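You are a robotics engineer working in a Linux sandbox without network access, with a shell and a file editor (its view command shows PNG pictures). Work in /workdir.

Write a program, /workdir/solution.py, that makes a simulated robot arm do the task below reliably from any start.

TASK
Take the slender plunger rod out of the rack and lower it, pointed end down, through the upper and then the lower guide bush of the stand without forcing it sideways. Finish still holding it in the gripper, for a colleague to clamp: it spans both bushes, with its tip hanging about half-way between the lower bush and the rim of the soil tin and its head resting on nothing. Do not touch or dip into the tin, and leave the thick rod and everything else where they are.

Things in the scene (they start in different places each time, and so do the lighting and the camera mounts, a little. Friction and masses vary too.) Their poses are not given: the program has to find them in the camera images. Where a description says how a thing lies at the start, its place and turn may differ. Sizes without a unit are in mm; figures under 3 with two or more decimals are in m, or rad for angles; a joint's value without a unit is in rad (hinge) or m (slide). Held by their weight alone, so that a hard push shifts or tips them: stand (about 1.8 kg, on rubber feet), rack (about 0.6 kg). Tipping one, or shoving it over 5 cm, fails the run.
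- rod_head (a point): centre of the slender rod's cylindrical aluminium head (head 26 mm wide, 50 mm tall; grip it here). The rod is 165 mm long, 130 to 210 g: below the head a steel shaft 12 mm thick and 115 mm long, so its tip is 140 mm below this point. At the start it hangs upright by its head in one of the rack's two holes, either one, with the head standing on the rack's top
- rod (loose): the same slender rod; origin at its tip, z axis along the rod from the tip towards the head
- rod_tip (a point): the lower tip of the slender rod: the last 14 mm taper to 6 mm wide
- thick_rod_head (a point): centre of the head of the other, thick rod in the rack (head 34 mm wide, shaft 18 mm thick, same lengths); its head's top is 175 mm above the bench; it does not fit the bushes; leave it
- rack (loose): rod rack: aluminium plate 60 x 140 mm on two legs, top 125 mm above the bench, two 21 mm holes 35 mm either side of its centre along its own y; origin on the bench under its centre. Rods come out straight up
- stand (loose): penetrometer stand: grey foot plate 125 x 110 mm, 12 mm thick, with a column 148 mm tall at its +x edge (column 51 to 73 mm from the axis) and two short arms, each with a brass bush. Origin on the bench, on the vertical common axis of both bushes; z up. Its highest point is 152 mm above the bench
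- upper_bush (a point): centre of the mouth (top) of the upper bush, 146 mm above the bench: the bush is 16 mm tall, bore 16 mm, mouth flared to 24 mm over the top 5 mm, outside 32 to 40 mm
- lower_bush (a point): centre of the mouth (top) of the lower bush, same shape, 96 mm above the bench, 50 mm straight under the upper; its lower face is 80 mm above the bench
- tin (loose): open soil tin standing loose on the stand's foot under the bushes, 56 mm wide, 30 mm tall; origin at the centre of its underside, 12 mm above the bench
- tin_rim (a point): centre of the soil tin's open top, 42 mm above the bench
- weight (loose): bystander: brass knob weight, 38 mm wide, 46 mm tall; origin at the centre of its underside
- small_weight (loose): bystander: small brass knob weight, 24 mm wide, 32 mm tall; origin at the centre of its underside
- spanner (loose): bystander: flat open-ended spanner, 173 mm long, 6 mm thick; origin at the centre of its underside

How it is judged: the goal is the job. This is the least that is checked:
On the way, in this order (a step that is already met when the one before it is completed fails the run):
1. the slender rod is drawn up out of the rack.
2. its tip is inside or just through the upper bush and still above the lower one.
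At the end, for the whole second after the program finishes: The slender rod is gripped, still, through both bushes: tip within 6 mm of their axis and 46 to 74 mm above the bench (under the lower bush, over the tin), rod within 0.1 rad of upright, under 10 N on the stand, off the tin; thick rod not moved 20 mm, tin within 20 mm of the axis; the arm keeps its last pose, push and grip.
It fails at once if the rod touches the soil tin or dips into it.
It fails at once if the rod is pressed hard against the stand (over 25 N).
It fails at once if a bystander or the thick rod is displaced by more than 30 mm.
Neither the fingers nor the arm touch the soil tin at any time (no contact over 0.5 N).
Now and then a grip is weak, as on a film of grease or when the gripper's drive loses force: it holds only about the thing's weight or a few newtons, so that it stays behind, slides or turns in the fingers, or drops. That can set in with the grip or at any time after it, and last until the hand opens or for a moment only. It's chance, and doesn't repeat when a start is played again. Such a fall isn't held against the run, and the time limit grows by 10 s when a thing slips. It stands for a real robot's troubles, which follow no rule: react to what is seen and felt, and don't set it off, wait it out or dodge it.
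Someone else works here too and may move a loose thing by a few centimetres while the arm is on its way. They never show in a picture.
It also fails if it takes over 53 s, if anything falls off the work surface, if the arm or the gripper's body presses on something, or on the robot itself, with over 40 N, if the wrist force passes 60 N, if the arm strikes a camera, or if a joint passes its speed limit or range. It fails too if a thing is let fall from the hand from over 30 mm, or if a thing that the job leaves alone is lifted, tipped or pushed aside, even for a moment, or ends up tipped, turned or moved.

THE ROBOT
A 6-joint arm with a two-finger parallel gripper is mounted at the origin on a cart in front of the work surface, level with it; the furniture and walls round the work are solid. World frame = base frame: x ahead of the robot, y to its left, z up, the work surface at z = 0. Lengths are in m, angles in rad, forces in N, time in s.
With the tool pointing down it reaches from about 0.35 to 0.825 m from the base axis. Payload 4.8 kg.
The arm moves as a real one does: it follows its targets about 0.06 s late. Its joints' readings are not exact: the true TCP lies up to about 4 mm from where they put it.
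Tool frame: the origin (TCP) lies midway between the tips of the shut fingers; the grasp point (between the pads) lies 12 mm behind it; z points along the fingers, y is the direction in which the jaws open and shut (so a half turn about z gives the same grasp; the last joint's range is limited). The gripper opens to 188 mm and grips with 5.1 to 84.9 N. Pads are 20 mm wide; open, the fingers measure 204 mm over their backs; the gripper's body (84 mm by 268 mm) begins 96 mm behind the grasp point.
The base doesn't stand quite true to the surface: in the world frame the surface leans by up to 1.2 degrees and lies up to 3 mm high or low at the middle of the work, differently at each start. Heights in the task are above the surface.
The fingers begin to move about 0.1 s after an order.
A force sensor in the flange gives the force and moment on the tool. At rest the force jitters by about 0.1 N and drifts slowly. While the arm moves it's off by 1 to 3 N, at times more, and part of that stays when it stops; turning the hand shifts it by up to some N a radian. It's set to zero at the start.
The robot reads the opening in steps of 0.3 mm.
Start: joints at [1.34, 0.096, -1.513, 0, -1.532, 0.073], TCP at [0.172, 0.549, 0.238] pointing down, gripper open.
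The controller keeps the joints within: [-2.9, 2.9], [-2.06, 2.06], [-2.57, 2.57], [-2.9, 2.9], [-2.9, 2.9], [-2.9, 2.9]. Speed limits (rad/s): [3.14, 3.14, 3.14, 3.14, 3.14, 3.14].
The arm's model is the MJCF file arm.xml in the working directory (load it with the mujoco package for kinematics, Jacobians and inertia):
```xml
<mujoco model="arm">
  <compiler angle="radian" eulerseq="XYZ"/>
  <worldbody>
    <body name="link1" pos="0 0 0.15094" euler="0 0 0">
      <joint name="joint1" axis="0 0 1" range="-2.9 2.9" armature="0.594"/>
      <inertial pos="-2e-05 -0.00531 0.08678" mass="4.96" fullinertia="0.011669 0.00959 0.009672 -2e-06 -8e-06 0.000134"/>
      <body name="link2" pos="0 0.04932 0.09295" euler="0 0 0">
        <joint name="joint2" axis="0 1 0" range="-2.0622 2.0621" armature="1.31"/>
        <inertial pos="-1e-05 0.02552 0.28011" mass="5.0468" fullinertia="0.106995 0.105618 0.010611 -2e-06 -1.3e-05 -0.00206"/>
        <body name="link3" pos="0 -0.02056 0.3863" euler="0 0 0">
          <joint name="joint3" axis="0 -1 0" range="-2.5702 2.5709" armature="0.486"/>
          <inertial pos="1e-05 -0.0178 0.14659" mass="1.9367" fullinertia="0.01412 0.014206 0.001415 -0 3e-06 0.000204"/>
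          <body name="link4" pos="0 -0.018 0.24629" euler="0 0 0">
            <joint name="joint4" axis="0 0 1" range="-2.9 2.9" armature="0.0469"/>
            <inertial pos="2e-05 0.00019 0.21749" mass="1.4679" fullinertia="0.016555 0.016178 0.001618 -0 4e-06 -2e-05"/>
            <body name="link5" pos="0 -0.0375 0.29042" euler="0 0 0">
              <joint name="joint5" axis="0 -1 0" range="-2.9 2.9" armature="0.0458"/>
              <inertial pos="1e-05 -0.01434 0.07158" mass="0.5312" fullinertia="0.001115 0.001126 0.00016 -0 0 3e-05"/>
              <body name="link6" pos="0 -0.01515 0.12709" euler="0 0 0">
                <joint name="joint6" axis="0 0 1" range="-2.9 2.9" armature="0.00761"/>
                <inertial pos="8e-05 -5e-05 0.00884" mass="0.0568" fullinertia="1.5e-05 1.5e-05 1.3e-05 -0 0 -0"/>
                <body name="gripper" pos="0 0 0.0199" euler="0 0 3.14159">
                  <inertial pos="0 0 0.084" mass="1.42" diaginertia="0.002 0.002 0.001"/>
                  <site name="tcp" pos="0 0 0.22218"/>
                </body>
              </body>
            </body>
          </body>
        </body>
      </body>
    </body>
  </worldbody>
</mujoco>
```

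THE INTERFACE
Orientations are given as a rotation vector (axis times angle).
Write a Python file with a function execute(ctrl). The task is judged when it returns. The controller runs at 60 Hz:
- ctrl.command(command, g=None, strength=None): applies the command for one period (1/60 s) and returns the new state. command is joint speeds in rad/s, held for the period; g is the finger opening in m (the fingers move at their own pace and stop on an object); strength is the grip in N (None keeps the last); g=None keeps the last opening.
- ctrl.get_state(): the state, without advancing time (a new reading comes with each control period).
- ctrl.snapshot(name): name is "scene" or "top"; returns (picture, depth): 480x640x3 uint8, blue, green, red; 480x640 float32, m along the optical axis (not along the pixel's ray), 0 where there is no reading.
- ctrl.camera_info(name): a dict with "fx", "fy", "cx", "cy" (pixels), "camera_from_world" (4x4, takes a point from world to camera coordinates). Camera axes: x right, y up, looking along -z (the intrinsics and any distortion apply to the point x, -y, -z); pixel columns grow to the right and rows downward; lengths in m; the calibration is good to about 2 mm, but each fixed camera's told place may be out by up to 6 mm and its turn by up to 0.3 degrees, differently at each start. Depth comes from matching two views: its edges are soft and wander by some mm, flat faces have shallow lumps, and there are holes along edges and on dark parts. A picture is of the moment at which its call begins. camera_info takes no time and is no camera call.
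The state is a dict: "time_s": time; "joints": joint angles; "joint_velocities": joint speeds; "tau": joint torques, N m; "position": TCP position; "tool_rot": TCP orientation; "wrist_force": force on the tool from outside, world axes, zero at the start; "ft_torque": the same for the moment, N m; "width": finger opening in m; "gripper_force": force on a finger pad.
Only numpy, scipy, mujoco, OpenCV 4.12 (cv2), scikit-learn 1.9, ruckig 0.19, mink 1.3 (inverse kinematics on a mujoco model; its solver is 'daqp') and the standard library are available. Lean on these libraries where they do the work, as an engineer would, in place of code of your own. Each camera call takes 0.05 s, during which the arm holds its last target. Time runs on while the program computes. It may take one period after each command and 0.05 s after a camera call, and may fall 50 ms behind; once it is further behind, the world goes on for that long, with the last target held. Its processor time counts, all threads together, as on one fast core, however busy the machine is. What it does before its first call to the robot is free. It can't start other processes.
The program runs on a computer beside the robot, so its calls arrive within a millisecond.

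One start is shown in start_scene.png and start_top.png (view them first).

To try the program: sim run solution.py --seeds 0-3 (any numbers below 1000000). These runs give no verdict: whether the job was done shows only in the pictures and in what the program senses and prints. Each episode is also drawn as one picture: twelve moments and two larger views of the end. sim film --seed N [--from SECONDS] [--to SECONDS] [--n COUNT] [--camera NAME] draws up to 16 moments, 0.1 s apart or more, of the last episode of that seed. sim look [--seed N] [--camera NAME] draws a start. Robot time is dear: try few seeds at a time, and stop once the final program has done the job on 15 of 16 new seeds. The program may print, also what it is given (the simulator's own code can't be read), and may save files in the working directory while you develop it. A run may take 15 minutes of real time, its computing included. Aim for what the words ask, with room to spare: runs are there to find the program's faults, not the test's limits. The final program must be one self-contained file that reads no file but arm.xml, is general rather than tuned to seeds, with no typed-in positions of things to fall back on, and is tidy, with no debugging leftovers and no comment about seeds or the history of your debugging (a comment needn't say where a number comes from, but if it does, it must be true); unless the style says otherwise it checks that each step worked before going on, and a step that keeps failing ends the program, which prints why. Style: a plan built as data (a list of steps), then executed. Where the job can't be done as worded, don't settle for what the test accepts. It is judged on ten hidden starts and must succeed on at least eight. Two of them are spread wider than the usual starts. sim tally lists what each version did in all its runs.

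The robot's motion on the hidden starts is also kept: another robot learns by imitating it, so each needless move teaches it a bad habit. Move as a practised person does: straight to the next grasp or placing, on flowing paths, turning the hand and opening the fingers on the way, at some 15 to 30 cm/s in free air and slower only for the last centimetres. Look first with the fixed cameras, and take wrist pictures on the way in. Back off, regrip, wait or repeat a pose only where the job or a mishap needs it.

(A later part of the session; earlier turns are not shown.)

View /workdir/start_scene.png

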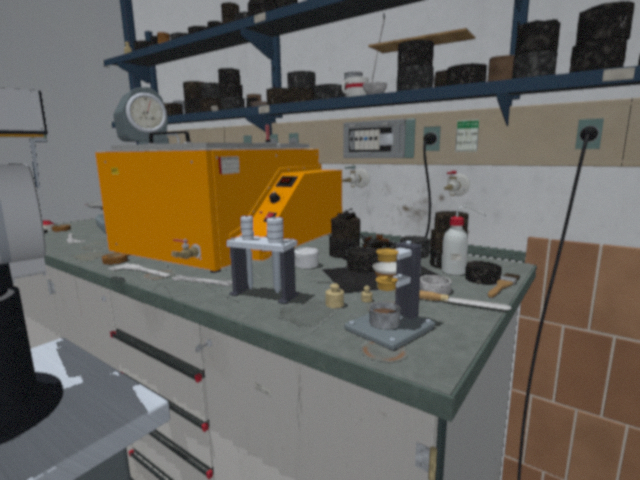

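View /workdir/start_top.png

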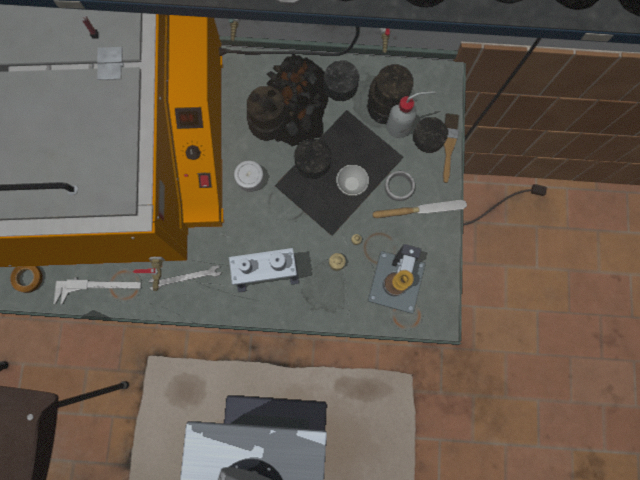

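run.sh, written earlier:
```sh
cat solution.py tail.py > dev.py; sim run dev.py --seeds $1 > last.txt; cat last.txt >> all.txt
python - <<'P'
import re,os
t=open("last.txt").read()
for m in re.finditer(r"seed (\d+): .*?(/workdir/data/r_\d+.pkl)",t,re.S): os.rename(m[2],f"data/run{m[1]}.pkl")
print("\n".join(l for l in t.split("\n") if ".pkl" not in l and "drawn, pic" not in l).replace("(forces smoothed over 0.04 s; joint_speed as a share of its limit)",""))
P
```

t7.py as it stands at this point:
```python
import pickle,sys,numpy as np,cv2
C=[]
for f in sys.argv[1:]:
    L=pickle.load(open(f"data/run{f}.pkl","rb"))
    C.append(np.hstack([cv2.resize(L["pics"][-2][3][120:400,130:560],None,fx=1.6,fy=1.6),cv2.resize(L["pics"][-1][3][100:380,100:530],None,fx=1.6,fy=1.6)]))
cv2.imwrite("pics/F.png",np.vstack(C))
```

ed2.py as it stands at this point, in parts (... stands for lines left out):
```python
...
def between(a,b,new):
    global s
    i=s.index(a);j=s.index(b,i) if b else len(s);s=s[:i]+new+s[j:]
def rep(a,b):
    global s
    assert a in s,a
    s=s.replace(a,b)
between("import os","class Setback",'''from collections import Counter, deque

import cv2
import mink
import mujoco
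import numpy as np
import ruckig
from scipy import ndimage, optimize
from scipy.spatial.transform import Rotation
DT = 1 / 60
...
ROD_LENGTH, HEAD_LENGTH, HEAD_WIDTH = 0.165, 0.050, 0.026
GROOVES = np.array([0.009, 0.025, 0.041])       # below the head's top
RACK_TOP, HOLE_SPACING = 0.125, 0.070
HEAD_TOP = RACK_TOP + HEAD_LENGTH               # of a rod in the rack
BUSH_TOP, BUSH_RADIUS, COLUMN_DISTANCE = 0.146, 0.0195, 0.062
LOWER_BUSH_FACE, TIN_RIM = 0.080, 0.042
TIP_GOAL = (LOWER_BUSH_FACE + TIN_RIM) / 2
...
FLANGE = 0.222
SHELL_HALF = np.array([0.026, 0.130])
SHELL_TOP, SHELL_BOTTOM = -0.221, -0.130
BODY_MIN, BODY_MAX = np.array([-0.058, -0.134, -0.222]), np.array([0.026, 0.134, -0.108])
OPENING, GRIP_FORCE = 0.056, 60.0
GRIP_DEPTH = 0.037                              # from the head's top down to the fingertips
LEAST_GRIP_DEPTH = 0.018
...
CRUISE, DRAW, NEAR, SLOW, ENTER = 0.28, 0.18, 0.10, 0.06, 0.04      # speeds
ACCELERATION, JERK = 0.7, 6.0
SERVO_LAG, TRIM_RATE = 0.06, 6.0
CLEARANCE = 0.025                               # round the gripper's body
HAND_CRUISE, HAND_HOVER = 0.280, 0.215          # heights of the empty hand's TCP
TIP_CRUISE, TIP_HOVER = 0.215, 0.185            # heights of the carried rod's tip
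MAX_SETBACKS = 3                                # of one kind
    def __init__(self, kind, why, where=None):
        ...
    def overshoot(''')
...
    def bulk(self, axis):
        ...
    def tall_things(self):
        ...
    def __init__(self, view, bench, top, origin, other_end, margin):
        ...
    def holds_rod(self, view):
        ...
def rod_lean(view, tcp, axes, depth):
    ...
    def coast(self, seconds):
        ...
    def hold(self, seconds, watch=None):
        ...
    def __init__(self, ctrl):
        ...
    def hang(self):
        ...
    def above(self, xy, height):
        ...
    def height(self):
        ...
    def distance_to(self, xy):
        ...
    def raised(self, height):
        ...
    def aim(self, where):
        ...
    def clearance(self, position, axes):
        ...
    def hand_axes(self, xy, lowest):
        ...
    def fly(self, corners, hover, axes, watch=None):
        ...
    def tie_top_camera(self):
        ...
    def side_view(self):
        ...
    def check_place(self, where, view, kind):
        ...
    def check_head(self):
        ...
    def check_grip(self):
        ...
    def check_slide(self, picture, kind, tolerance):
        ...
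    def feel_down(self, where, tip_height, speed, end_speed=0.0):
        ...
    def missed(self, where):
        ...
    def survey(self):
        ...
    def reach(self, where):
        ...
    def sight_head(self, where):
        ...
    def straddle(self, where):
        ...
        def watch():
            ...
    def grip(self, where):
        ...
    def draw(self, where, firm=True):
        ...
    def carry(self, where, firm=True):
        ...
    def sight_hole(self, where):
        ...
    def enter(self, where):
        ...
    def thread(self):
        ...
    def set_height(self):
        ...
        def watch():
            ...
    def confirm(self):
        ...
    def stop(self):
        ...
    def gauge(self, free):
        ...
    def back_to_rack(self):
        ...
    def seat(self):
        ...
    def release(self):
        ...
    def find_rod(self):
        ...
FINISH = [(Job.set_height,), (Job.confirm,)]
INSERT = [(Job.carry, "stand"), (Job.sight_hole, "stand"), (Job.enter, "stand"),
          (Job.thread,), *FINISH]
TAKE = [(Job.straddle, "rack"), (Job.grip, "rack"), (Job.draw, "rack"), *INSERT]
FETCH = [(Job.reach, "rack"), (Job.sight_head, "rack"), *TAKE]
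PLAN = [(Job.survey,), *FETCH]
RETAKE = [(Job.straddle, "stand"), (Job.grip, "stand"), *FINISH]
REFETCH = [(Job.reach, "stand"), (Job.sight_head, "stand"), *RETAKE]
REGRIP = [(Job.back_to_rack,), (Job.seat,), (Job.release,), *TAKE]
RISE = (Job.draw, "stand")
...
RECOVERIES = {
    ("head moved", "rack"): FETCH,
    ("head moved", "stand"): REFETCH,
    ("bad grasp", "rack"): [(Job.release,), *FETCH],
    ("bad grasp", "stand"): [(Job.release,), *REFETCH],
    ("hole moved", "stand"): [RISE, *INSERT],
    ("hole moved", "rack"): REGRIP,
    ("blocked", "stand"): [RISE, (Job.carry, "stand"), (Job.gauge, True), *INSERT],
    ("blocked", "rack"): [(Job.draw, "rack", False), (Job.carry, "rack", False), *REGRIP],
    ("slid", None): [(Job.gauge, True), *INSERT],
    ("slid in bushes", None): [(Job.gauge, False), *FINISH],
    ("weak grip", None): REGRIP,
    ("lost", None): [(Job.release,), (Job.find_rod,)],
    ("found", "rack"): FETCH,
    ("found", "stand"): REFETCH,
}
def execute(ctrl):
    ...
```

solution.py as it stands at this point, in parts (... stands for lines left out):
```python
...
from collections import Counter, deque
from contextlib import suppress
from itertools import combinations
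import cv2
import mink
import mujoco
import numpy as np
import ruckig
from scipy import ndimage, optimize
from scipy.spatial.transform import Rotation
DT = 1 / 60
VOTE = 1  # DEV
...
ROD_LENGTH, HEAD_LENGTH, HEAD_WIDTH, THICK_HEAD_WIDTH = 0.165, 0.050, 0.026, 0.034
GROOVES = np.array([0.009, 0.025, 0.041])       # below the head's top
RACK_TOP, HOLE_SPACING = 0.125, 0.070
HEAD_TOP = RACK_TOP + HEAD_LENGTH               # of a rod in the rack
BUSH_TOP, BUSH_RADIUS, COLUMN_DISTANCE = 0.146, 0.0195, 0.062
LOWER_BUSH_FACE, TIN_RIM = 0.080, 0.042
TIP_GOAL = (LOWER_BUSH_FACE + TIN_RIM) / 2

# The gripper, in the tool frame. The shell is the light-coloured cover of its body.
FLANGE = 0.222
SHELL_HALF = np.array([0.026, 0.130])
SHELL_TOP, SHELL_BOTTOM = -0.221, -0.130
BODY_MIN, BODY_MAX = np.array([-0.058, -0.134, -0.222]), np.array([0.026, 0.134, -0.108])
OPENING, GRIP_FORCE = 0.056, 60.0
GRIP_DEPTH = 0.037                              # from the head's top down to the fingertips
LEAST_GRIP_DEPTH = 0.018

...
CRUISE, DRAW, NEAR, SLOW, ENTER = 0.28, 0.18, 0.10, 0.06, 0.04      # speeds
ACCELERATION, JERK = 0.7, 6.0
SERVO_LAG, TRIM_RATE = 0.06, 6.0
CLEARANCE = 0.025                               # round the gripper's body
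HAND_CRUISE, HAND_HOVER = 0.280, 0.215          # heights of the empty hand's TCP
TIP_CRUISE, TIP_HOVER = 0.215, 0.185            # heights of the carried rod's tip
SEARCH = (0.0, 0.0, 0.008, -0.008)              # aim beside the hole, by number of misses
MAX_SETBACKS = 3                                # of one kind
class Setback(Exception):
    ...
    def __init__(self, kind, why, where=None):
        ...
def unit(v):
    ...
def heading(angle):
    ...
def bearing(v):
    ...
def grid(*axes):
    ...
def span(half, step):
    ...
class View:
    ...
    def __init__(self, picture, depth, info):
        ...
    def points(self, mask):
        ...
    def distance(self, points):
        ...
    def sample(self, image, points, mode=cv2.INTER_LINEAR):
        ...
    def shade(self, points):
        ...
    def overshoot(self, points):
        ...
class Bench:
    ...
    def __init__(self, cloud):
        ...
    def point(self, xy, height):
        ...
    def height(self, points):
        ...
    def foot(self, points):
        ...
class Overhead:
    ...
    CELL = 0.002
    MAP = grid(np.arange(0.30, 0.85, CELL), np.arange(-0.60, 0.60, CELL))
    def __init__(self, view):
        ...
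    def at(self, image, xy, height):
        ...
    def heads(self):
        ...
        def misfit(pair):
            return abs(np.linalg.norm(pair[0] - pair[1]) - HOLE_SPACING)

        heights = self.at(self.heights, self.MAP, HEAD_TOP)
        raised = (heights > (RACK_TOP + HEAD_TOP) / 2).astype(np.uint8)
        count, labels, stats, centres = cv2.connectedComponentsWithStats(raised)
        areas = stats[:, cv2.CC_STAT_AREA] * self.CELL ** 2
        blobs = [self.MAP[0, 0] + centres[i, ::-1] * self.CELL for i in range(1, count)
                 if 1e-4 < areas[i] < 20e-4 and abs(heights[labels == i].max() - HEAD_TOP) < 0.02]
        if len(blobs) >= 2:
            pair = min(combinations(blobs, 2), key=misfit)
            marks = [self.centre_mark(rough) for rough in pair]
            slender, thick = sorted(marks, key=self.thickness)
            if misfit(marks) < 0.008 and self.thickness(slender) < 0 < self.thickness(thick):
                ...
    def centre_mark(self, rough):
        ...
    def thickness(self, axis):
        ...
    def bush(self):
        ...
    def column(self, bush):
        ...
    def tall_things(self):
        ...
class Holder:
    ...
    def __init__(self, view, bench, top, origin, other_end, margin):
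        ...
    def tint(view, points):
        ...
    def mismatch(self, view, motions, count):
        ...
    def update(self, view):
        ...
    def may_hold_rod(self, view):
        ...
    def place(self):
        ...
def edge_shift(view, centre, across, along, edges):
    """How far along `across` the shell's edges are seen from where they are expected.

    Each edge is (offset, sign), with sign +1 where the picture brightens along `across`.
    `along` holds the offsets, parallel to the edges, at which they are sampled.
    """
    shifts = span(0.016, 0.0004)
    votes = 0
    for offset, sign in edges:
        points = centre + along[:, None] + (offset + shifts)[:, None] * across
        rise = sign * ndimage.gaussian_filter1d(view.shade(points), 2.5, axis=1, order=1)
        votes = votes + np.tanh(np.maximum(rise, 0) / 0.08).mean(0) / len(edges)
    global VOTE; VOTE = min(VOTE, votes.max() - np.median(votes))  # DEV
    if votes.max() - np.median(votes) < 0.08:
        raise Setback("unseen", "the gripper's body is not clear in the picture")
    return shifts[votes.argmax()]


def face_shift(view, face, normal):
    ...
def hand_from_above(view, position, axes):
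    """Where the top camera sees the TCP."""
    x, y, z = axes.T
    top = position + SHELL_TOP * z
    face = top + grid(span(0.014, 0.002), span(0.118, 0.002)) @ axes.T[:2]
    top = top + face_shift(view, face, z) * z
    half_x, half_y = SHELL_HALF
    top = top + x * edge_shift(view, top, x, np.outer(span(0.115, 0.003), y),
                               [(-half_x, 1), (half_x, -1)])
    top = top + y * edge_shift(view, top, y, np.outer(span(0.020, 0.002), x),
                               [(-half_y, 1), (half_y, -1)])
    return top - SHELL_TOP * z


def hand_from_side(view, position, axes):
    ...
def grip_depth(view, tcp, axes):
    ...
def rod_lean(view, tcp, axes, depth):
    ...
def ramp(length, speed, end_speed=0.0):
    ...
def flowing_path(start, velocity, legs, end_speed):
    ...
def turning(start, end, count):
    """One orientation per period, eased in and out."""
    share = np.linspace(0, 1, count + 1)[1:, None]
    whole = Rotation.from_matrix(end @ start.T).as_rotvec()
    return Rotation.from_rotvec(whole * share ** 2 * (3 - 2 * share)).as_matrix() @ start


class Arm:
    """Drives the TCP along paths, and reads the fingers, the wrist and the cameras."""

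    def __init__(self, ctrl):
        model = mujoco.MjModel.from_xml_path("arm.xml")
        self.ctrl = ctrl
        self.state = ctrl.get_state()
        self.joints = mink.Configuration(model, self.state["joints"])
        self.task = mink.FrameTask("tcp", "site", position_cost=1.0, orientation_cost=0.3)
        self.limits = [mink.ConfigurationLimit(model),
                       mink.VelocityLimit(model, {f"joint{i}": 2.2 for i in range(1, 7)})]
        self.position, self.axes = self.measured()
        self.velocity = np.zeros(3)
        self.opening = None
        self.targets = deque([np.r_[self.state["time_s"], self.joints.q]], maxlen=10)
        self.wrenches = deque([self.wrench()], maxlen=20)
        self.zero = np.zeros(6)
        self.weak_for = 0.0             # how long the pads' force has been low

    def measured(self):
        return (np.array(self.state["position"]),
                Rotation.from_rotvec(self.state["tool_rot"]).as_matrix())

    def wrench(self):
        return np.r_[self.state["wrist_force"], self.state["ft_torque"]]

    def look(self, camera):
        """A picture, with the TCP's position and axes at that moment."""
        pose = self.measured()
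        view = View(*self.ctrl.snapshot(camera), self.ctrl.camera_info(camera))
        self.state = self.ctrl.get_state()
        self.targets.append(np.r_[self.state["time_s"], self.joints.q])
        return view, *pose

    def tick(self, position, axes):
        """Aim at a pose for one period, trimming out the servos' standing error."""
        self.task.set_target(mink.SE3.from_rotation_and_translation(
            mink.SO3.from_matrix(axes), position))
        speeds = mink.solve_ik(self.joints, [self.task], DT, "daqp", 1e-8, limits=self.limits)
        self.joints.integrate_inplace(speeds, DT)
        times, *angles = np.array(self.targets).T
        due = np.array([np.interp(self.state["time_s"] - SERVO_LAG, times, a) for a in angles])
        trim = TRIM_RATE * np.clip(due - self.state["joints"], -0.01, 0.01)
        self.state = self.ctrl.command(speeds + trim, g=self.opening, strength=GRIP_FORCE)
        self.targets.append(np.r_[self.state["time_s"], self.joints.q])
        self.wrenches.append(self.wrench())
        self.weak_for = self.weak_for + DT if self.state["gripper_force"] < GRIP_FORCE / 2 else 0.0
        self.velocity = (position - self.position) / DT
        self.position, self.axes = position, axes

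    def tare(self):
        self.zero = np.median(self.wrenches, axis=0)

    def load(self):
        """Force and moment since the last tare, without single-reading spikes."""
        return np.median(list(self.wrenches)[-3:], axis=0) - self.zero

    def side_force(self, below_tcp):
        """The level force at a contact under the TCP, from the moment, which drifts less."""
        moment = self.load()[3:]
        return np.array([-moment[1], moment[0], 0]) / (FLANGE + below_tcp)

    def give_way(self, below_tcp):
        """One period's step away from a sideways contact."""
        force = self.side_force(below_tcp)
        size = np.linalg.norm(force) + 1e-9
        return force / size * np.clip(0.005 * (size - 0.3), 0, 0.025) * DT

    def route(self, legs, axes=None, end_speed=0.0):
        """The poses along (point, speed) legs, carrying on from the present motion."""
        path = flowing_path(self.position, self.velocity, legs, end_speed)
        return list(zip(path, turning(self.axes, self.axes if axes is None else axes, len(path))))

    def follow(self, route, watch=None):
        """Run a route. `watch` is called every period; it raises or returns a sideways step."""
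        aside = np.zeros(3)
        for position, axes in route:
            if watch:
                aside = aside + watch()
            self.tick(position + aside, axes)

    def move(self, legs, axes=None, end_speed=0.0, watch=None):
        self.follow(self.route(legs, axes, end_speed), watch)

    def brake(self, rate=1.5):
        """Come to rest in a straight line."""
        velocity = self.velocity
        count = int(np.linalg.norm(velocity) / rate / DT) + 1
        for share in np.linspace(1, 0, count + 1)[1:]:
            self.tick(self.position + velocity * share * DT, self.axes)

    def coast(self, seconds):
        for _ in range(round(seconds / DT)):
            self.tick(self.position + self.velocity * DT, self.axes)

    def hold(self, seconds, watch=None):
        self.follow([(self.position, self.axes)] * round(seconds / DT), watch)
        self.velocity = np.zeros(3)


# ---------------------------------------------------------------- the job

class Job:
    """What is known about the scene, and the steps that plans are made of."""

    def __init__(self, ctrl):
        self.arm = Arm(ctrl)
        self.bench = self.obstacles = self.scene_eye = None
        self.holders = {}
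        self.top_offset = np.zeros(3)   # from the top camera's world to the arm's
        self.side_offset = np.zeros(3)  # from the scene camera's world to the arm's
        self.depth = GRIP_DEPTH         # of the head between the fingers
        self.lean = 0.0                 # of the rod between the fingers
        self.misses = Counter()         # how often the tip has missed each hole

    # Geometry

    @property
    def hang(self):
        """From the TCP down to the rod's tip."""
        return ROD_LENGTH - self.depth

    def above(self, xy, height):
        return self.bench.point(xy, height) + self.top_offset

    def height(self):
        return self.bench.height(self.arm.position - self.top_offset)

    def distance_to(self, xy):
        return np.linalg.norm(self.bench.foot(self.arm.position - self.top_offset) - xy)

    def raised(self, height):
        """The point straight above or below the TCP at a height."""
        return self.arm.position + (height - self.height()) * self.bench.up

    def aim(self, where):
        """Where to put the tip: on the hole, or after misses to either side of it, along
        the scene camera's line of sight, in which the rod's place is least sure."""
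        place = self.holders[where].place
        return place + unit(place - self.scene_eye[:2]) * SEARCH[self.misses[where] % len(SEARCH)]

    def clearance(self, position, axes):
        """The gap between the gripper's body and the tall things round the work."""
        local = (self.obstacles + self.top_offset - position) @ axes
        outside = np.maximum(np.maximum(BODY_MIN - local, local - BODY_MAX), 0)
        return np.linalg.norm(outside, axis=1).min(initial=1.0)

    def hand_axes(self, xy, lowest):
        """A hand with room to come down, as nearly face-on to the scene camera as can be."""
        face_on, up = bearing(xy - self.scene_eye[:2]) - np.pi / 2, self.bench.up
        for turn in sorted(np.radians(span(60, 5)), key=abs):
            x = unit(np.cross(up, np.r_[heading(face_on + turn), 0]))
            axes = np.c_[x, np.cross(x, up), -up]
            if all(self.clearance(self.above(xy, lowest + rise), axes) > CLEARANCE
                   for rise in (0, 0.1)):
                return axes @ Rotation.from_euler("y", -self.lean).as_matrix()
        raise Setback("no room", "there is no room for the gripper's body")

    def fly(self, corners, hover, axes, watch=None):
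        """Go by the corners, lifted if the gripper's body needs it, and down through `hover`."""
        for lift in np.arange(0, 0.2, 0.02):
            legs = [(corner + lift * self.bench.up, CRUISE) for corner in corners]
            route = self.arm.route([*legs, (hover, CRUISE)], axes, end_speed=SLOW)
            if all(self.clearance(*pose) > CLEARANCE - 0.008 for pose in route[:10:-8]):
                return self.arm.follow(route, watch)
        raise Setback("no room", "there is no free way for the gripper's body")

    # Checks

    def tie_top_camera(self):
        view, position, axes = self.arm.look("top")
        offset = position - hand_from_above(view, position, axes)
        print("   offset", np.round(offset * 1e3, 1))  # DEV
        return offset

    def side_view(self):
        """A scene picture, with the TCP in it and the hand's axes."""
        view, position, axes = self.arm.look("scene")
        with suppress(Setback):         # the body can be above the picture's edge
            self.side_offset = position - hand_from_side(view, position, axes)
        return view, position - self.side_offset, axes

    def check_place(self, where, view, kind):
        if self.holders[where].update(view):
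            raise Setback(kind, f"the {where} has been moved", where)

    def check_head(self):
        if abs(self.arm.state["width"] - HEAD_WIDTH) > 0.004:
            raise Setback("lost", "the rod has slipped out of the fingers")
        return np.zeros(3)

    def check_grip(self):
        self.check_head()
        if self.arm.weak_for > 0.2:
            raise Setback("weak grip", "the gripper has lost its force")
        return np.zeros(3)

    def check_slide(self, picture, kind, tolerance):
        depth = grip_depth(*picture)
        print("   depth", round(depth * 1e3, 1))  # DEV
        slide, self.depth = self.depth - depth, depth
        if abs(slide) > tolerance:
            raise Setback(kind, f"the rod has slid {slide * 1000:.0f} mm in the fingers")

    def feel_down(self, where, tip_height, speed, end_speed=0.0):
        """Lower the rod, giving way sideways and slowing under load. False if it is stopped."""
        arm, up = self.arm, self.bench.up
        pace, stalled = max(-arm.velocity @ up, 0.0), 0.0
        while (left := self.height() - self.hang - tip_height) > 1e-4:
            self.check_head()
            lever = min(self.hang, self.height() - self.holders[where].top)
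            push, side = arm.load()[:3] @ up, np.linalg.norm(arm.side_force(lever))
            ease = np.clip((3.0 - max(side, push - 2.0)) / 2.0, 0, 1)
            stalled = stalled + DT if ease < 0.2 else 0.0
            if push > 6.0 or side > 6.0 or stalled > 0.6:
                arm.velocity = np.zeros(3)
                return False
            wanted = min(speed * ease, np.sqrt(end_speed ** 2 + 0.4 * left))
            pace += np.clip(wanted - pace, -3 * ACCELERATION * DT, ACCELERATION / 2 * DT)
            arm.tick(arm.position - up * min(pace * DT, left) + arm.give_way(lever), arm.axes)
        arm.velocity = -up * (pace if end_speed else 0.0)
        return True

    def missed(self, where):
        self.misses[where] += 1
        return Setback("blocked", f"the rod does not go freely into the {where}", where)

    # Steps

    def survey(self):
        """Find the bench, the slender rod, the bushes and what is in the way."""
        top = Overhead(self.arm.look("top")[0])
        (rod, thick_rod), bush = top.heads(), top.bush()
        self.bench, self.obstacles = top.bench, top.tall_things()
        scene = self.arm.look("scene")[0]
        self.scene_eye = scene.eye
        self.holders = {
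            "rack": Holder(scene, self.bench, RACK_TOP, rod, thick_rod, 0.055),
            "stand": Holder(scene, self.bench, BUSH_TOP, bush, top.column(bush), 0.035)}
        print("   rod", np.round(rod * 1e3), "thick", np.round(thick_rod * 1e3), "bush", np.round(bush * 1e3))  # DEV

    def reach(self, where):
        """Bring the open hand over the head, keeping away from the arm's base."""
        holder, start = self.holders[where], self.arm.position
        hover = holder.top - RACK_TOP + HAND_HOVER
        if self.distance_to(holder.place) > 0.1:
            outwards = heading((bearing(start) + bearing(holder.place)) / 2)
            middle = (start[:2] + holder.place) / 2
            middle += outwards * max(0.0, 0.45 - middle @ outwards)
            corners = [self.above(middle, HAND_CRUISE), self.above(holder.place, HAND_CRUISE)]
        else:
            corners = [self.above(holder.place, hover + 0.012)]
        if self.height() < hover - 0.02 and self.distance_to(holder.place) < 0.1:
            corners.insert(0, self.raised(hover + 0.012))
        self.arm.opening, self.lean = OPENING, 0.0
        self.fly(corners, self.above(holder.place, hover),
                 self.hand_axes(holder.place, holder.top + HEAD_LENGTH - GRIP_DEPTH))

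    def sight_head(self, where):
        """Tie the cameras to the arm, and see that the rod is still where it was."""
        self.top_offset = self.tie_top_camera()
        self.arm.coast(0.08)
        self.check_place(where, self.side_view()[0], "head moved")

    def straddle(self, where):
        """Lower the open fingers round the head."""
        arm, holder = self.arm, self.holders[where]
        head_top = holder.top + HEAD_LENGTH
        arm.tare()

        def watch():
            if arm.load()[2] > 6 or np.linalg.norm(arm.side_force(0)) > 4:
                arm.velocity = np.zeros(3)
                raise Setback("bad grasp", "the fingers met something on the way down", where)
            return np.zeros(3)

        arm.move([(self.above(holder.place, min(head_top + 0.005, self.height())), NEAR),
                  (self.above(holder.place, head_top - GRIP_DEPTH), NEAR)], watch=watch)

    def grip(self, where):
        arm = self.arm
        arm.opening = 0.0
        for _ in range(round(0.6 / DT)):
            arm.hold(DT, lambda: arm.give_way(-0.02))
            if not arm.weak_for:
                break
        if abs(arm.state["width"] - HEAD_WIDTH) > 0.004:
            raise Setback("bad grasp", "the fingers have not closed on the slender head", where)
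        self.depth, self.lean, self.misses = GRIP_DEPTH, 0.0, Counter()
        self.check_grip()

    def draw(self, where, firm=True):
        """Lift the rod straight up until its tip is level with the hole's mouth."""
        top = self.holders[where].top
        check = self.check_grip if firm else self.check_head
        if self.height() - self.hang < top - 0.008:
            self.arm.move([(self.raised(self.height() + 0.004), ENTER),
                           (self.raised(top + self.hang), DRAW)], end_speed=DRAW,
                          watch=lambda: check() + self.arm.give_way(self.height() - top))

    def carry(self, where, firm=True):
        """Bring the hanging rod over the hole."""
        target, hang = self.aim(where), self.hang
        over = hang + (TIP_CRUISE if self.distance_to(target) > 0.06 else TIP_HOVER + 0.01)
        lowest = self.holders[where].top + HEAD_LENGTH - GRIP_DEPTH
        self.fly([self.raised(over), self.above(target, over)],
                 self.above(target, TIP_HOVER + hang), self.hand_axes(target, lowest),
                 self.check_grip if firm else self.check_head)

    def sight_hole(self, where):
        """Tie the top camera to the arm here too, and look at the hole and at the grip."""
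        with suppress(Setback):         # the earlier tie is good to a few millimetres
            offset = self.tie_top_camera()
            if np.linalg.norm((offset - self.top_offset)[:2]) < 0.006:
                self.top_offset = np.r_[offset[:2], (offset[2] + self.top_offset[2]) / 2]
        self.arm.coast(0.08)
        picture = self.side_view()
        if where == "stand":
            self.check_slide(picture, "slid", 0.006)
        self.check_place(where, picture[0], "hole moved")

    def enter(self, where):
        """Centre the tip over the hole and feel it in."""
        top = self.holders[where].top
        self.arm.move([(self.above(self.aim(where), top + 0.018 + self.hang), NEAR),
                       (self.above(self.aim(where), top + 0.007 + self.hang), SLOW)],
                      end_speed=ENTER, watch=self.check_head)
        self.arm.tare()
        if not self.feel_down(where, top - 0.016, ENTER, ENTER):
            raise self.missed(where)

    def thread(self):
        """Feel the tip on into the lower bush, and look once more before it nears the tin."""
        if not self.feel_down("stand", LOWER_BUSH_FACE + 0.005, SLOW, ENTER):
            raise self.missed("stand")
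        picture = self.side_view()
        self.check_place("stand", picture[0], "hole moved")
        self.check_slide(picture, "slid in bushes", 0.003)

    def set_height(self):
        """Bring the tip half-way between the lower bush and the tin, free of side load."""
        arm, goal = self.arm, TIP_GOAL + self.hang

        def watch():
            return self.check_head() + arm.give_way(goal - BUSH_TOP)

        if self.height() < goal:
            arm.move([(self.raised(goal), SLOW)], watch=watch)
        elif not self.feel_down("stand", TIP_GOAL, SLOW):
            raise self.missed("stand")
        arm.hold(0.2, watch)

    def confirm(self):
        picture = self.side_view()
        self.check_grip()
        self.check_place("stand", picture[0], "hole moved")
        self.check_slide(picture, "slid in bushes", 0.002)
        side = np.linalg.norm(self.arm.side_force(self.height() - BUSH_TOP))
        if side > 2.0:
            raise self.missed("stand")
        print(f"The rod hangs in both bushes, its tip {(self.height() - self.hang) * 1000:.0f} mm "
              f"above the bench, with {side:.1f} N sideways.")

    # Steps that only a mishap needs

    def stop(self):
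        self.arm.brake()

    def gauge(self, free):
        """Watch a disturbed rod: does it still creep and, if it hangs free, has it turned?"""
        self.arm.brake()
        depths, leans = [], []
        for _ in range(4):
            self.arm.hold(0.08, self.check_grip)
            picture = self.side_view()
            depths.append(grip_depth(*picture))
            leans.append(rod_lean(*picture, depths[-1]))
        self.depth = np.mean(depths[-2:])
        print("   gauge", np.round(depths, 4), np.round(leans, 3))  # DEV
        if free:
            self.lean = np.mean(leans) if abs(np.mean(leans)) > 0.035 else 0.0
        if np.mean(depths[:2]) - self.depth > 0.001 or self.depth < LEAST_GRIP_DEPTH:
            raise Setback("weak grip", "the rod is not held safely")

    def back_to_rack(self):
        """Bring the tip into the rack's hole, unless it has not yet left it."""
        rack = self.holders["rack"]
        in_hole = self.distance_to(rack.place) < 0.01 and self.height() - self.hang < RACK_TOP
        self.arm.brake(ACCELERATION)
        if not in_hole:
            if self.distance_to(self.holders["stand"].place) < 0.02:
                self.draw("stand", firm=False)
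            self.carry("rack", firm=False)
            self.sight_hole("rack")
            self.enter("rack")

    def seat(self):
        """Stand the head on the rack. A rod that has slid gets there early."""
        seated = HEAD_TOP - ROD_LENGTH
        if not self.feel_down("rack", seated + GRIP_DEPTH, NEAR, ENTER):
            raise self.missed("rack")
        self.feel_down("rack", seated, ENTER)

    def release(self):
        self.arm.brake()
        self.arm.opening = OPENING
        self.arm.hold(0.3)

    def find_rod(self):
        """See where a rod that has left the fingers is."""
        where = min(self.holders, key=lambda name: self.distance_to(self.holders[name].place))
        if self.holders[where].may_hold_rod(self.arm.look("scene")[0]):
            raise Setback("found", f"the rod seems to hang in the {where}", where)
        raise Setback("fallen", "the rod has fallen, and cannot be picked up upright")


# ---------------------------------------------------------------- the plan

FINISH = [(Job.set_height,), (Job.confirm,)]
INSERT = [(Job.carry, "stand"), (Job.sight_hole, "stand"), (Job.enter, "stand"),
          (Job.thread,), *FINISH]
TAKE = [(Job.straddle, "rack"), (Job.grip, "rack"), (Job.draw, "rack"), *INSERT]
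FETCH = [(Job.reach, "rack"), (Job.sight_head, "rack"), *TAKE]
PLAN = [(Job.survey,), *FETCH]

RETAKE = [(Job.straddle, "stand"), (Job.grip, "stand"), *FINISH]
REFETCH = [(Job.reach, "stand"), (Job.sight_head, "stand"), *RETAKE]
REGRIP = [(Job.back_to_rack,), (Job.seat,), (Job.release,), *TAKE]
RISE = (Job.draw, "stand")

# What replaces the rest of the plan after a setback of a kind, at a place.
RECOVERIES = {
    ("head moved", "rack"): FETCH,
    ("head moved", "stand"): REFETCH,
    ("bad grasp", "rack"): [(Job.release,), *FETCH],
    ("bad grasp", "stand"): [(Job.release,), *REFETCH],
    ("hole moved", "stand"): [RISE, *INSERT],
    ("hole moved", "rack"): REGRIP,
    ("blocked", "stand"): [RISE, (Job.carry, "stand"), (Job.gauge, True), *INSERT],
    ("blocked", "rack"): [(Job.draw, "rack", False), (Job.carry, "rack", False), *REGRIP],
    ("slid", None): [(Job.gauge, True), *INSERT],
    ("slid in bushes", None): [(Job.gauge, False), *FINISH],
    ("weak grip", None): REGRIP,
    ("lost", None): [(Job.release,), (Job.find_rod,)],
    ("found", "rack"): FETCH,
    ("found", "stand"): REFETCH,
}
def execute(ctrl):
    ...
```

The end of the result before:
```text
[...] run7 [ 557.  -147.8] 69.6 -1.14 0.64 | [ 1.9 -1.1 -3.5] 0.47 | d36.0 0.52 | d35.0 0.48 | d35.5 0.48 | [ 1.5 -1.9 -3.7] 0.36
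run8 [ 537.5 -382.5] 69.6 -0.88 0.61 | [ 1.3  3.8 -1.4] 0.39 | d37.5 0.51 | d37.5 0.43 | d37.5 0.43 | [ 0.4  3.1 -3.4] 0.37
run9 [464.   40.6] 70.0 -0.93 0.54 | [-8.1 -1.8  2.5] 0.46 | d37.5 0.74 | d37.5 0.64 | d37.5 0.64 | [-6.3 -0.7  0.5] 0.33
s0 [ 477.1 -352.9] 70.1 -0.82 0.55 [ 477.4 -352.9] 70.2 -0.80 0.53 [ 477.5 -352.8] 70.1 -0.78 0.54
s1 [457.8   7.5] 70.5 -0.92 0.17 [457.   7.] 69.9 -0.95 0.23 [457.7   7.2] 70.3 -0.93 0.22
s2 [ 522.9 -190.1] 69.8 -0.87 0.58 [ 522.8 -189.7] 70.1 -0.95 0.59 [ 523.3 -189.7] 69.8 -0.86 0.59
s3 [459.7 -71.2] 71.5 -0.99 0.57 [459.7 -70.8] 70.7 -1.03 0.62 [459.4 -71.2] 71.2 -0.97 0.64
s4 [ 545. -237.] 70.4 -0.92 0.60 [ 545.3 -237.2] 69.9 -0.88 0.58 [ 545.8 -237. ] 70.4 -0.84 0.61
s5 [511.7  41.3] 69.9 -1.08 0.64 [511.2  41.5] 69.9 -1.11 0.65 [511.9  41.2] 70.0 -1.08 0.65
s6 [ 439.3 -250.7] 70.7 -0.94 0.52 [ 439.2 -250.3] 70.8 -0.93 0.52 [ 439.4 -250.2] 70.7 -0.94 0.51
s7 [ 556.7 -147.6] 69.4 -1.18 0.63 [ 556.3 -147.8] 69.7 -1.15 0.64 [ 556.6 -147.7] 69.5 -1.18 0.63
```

```bash
cd /workdir; cat > t10.py <<'E'
import pickle,numpy as np,solution as S,cv2
np.set_printoptions(precision=1,suppress=True,linewidth=220)
es=S.edge_shift
def e2(view,c,ac,al,edges):
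    sh=S.span(.016,.0004);o=[]
    for off,sg in edges:
        r=sg*S.ndimage.gaussian_filter1d(view.shade(c+al[:,None]+(off+sh)[:,None]*ac),2.5,axis=1,order=1)
        v=np.tanh(np.maximum(r,0)/.08).mean(0);o.append("%5.1f(%.2f)"%(sh[v.argmax()]*1e3,v.max()))
    x=es(view,c,ac,al,edges);print(*o,"-> %5.1f"%(x*1e3),end="  |  ");return x
S.edge_shift=e2
for f in (7,12,15,13,5,6,8,0,17,16,9):
    L=pickle.load(open(f"data/run{f}.pkl","rb"))
    for tag,n,s,im,dep in [p for p in L["pics"][2:] if p[1]=="top"][:2]:
        print(f,end=" ");S.hand_from_above(S.View(im,dep,L["info"][n]),s["position"],S.Rotation.from_rotvec(s["tool_rot"]).as_matrix());print(s["position"]*1e3)
E
python t10.py
```

```text
7  -0.8(0.74)  -0.8(0.34) ->  -0.8  |    2.4(0.66)  -0.8(0.90) ->  -2.0  |  [ 553.3 -148.7  223.8]
7  -0.4(0.71)  -0.8(0.17) ->  -0.4  |    2.0(0.74)  -1.2(0.89) ->  -2.4  |  [ 535.3 -277.8  188.9]
12   0.8(0.78)   0.0(0.20) ->   0.8  |   12.0(0.29)  -2.4(0.90) ->  -2.4  |  [489.9  12.3 221. ]
12  -1.2(0.75)  -1.6(0.24) ->  -1.6  |   -6.8(0.74)  -4.0(0.87) ->  -5.6  |  [ 577.2 -266.5  192.9]
15   0.8(0.71)   8.4(0.13) ->   0.8  |    0.4(0.65)  -2.8(0.85) ->  -1.6  |  [ 534.4 -259.6  217.1]
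15   0.8(0.72)   0.4(0.12) ->   0.8  |    0.4(0.64)  -2.8(0.86) ->  -3.6  |  [ 534.  -264.4  218.5]
13   2.8(0.63)   2.0(0.26) ->   2.4  |    4.0(0.42)   0.4(0.86) ->   1.2  |  [442.9 -35.8 224.8]
13   2.4(0.55)   1.2(0.22) ->   2.0  |    1.2(0.67)  -1.6(0.86) ->  -0.8  |  [ 496.9 -326.3  190.1]
5  -0.4(0.75)   0.0(0.19) ->  -0.4  |   -7.6(0.35)   0.8(0.90) ->   1.2  |  [510.4  40.3 214.1]
5  -2.0(0.67)  -2.4(0.26) ->  -2.0  |    2.4(0.68)   0.0(0.88) ->   1.2  |  [ 463.5 -384.4  184.1]
6  -0.8(0.36)  -1.2(0.21) ->  -1.2  |    3.6(0.53)   1.6(0.83) ->   2.4  |  [ 441.7 -249.2  219.2]
6  -0.8(0.64)  -1.2(0.22) ->  -0.8  |   -8.0(0.25)   1.2(0.81) ->   1.2  |  [537.7  37.  190.3]
8  -2.4(0.68)  -2.4(0.27) ->  -2.4  |    4.4(0.87)   2.0(0.89) ->   3.2  |  [ 539.3 -380.3  221.1]
8  -2.4(0.73)  -2.8(0.30) ->  -2.4  |    4.8(0.38)   1.2(0.89) ->   2.0  |  [483.1 -22.8 191.1]
0   1.6(0.46)   2.0(0.25) ->   2.0  |    3.2(0.64)   0.8(0.87) ->   2.0  |  [ 477.1 -353.3  216.2]
0   2.8(0.44)   2.4(0.21) ->   2.4  |    4.8(0.77)   2.8(0.90) ->   3.6  |  [ 478.2 -232.6  344.5]
17  -2.4(0.58)  -3.2(0.30) ->  -2.4  |   -2.8(0.29)  -4.8(0.86) ->  -4.4  |  [508.7 -98.3 215.3]
17  -4.0(0.36)  -5.2(0.18) ->  -4.4  |   -2.0(0.63)  -5.2(0.88) ->  -4.0  |  [ 455.6 -355.5  313. ]
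16  -4.0(0.70)  -3.6(0.25) ->  -4.0  |   -3.2(0.29)   1.6(0.90) ->   1.6  |  [534.4  13.1 213.1]
16  -4.4(0.67)  -4.4(0.22) ->  -4.4  |    4.4(0.76)   3.6(0.90) ->   4.0  |  [ 558.7 -290.1  321.4]
9   6.8(0.67)   6.4(0.34) ->   6.8  |    5.6(0.37)   4.4(0.87) ->   4.8  |  [464.7  43.6 215.6]
9   6.0(0.61)   5.6(0.20) ->   6.0  |   -2.8(0.85)   0.8(0.88) ->   2.0  |  [ 564.4 -272.1  190.5]
```

```bash
cd /workdir; cat > ed5.py <<'E'
exec(open("ed2.py").read().split('between("import os"')[0])
rep("self.thickness(slender) < 0 < self.thickness(thick)","self.thickness(thick) > self.thickness(slender) + 0.3")
rep("np.array([0.026, 0.130])","np.array([0.026, 0.1295])")
rep('''    top = top + y * edge_shift(view, top, y, np.outer(span(0.020, 0.002), x),
                               [(-half_y, 1), (half_y, -1)])''','''    # The shell's other end is under the forearm.
    top = top + y * edge_shift(view, top, y, np.outer(span(0.020, 0.002), x), [(half_y, -1)])''')
rep("np.maximum(rise, 0) / 0.08)","np.maximum(rise, 0) / 0.12)");rep("np.median(votes) < 0.08","np.median(votes) < 0.06")
rep('''        if where == "stand":
            self.check_slide(picture, "slid", 0.006)
        self.check_place(where, picture[0], "hole moved")
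''','''        self.check_place(where, picture[0], "hole moved")
        if where == "stand":
            self.check_slide(picture, "slid", 0.006)
''')
between("        top = self.holders[where].top\n        self.arm.move([(self.above(self.aim","        self.arm.tare()\n        if not self.feel_down(where",'''        top, target = self.holders[where].top, self.aim(where)
        self.arm.move([(self.above(target, top + 0.018 + self.hang), NEAR),
                       (self.above(target, top + 0.007 + self.hang), SLOW)],
                      self.hand_axes(where), ENTER, self.check_head)
''')
between("    def hand_axes(","        face_on, up",'''    def hand_axes(self, where):
        """A hand with room to come down, as nearly face-on to the scene camera as can be."""
        xy, lowest = self.holders[where].place, self.holders[where].top + HEAD_LENGTH - GRIP_DEPTH
''')
rep('''self.fly(corners, self.above(holder.place, hover),
                 self.hand_axes(holder.place, holder.top + HEAD_LENGTH - GRIP_DEPTH))''','''self.fly(corners, self.above(holder.place, hover), self.hand_axes(where))''')
rep("        lowest = self.holders[where].top + HEAD_LENGTH - GRIP_DEPTH\n        self.fly","        self.fly");rep("self.hand_axes(target, lowest)","self.hand_axes(where)")
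rep('''    def gauge(''','''    def back_out(self, where):
        """Lift the rod clear of a hole that it did not go into."""
        top = self.holders[where].top
        self.arm.move([(self.raised(TIP_HOVER + self.hang), NEAR)],
                      watch=lambda: self.check_head() + self.arm.give_way(self.height() - top))

    def gauge(''')
between("INSERT = [","TAKE = ",'''LOWER = [(Job.enter, "stand"), (Job.thread,), *FINISH]
INSERT = [(Job.carry, "stand"), (Job.sight_hole, "stand"), *LOWER]
''')
rep('RISE = (Job.draw, "stand")\n','');rep('[RISE, *INSERT]','[(Job.draw, "stand"), *INSERT]')
rep('[RISE, (Job.carry, "stand"), (Job.gauge, True), *INSERT]','[(Job.back_out, "stand"), (Job.gauge, True),\n                           (Job.sight_hole, "stand"), *LOWER]')
rep('[(Job.draw, "rack", False), (Job.carry, "rack", False), *REGRIP]','[(Job.back_out, "rack"), *REGRIP]')
rep('[(Job.gauge, True), *INSERT]','[(Job.gauge, True), *LOWER]')
rep('''        print("   offset", np.round(offset * 1e3, 1))''','''        print("   offset", np.round(offset * 1e3, 1), round(VOTE, 2))''')
open("solution.py","w").write(s)
E
python ed5.py
cat >> inj.py <<'E'
def tilt(a):
    def go(job):
        h=job.hand_axes;n=[0]
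        job.hand_axes=lambda w:h(w)@Rotation.from_euler("y",a*(w=="rack")).as_matrix()
    return go
E
t(){ (cat inj.py; echo "$2") > d1.py; echo "=== $2"; bash run.sh $1 d1.py | grep -v -e "^1 run" -e printed -e '^$'; }
t 18 '_wrap("carry",blip(45,3,.03))'
t 19 '_wrap("thread",blip(25,15,.03))'
t 20 '_wrap("reach",tilt(.1))'
```

```text
=== _wrap("carry",blip(45,3,.03))
seed 18: ran (33.12 s, 0.14 s of it while the program computed)
  peaks : {'wrist_N': 12.17, 'joint_speed': 0.22}
       rod [432.  80.] thick [436.   9.] bush [ 525. -367.]
       offset [-4.2 -4.   9.8] 0.27
       track [1. 1. 0.] 0.16 0.16 False
       test blip 5.85
       offset [-3.3 -2.1 10. ] 0.27
       track [0. 0. 0.] 0.16 0.16 False
       depth 13.5
    7.8 s, sight_hole: the rod has slid 23 mm in the fingers.
       gauge [0.014 0.014 0.014 0.014] [-0.059 -0.053 -0.061 -0.06 ]
    8.4 s, gauge: the rod is not held safely.
       offset [-4.5 -3.5  9.4] 0.27
       track [1. 0. 0.] 0.23 0.23 False
    12.0 s, back_to_rack: the rod does not go freely into the rack.
       offset [-4.7 -3.9  9.7] 0.27
       track [1. 0. 0.] 0.24 0.24 False
    14.5 s, back_to_rack: the rod does not go freely into the rack.
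       offset [-4.8 -3.9 10.6] 0.27
       track [1. 1. 0.] 0.24 0.23 False
    17.1 s, back_to_rack: the rod does not go freely into the rack.
       offset [-4.5 -3.5 10.1] 0.27
       track [1. 0. 0.] 0.26 0.25 False
       offset [-3.5 -1.7 10.8] 0.27
       track [1. 0. 0.] 0.16 0.15 False
       depth 39.0
    27.5 s, enter: the rod does not go freely into the stand.
       gauge [0.039 0.039 0.039 0.039] [-0.143 -0.148 -0.141 -0.144]
       offset [-3.3 -2.1 10.7] 0.27
       track [0. 0. 0.] 0.16 0.16 False
       depth 39.5
       track [-1.  0.  0.] 0.21 0.21 False
       depth 37.0
       track [-1.  0.  0.] 0.21 0.2 False
       depth 37.0
    The rod hangs in both bushes, its tip 61 mm above the bench, with 1.1 N sideways.
=== _wrap("thread",blip(25,15,.03))
seed 19: ran (27.1 s, 0.08 s of it while the program computed)
  peaks : {'wrist_N': 4.77, 'joint_speed': 0.2}
       rod [542. -47.] thick [ 510. -109.] bush [ 510. -269.]
       offset [-3.2 -6.1  2.3] 0.36
       track [1. 0. 0.] 0.15 0.15 False
       offset [-3.3 -5.6  2.6] 0.34
       track [  0.   1. -20.] 0.18 0.18 False
       depth 35.5
       test blip 9.0833
    9.4 s, thread: the rod has slipped out of the fingers.
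    9.8 s, find_rod: the rod seems to hang in the stand.
       offset [-3.1 -5.9  2.5] 0.33
       track [-1.  0.  0.] 0.25 0.24 False
       track [-1.  0.  0.] 0.26 0.26 False
       depth 15.0
    12.8 s, confirm: the rod has slid 22 mm in the fingers.
       gauge [0.015  0.015  0.015  0.0145] [-0.167 -0.177 -0.176 -0.193]
    13.3 s, gauge: the rod is not held safely.
       offset [-2.9 -5.8  1.2] 0.33
       track [-1.  1. 20.] 0.21 0.21 False
       offset [-3.3 -5.6  2.7] 0.33
       track [  1.   1. -20.] 0.18 0.18 False
       depth 35.0
       track [ 0.  0. 20.] 0.27 0.26 False
       depth 35.5
       track [ 0.  0. 20.] 0.26 0.25 False
       depth 35.5
    The rod hangs in both bushes, its tip 61 mm above the bench, with 0.8 N sideways.
=== _wrap("reach",tilt(.1))
seed 20: ran (14.15 s, 0.07 s of it while the program computed)
  peaks : {'wrist_N': 10.08, 'joint_speed': 0.23}
       rod [ 456. -195.] thick [ 467. -125.] bush [ 476. -362.]
       offset [ 1.3  5.7 -3.7] 0.21
       track [0. 0. 0.] 0.14 0.14 False
       offset [ 1.3  4.3 -5.6] 0.21
       track [0. 0. 0.] 0.1 0.1 False
       depth 37.5
    8.6 s, enter: the rod does not go freely into the stand.
       gauge [0.0375 0.038  0.0375 0.0375] [-0.148 -0.149 -0.142 -0.148]
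       offset [ 1.5  4.8 -5. ] 0.21
       track [0. 0. 0.] 0.12 0.12 False
       depth 37.5
       track [0. 0. 0.] 0.15 0.15 False
       depth 37.0
       track [ 0. -1. 20.] 0.18 0.17 False
       depth 37.0
    The rod hangs in both bushes, its tip 61 mm above the bench, with 0.4 N sideways.
```

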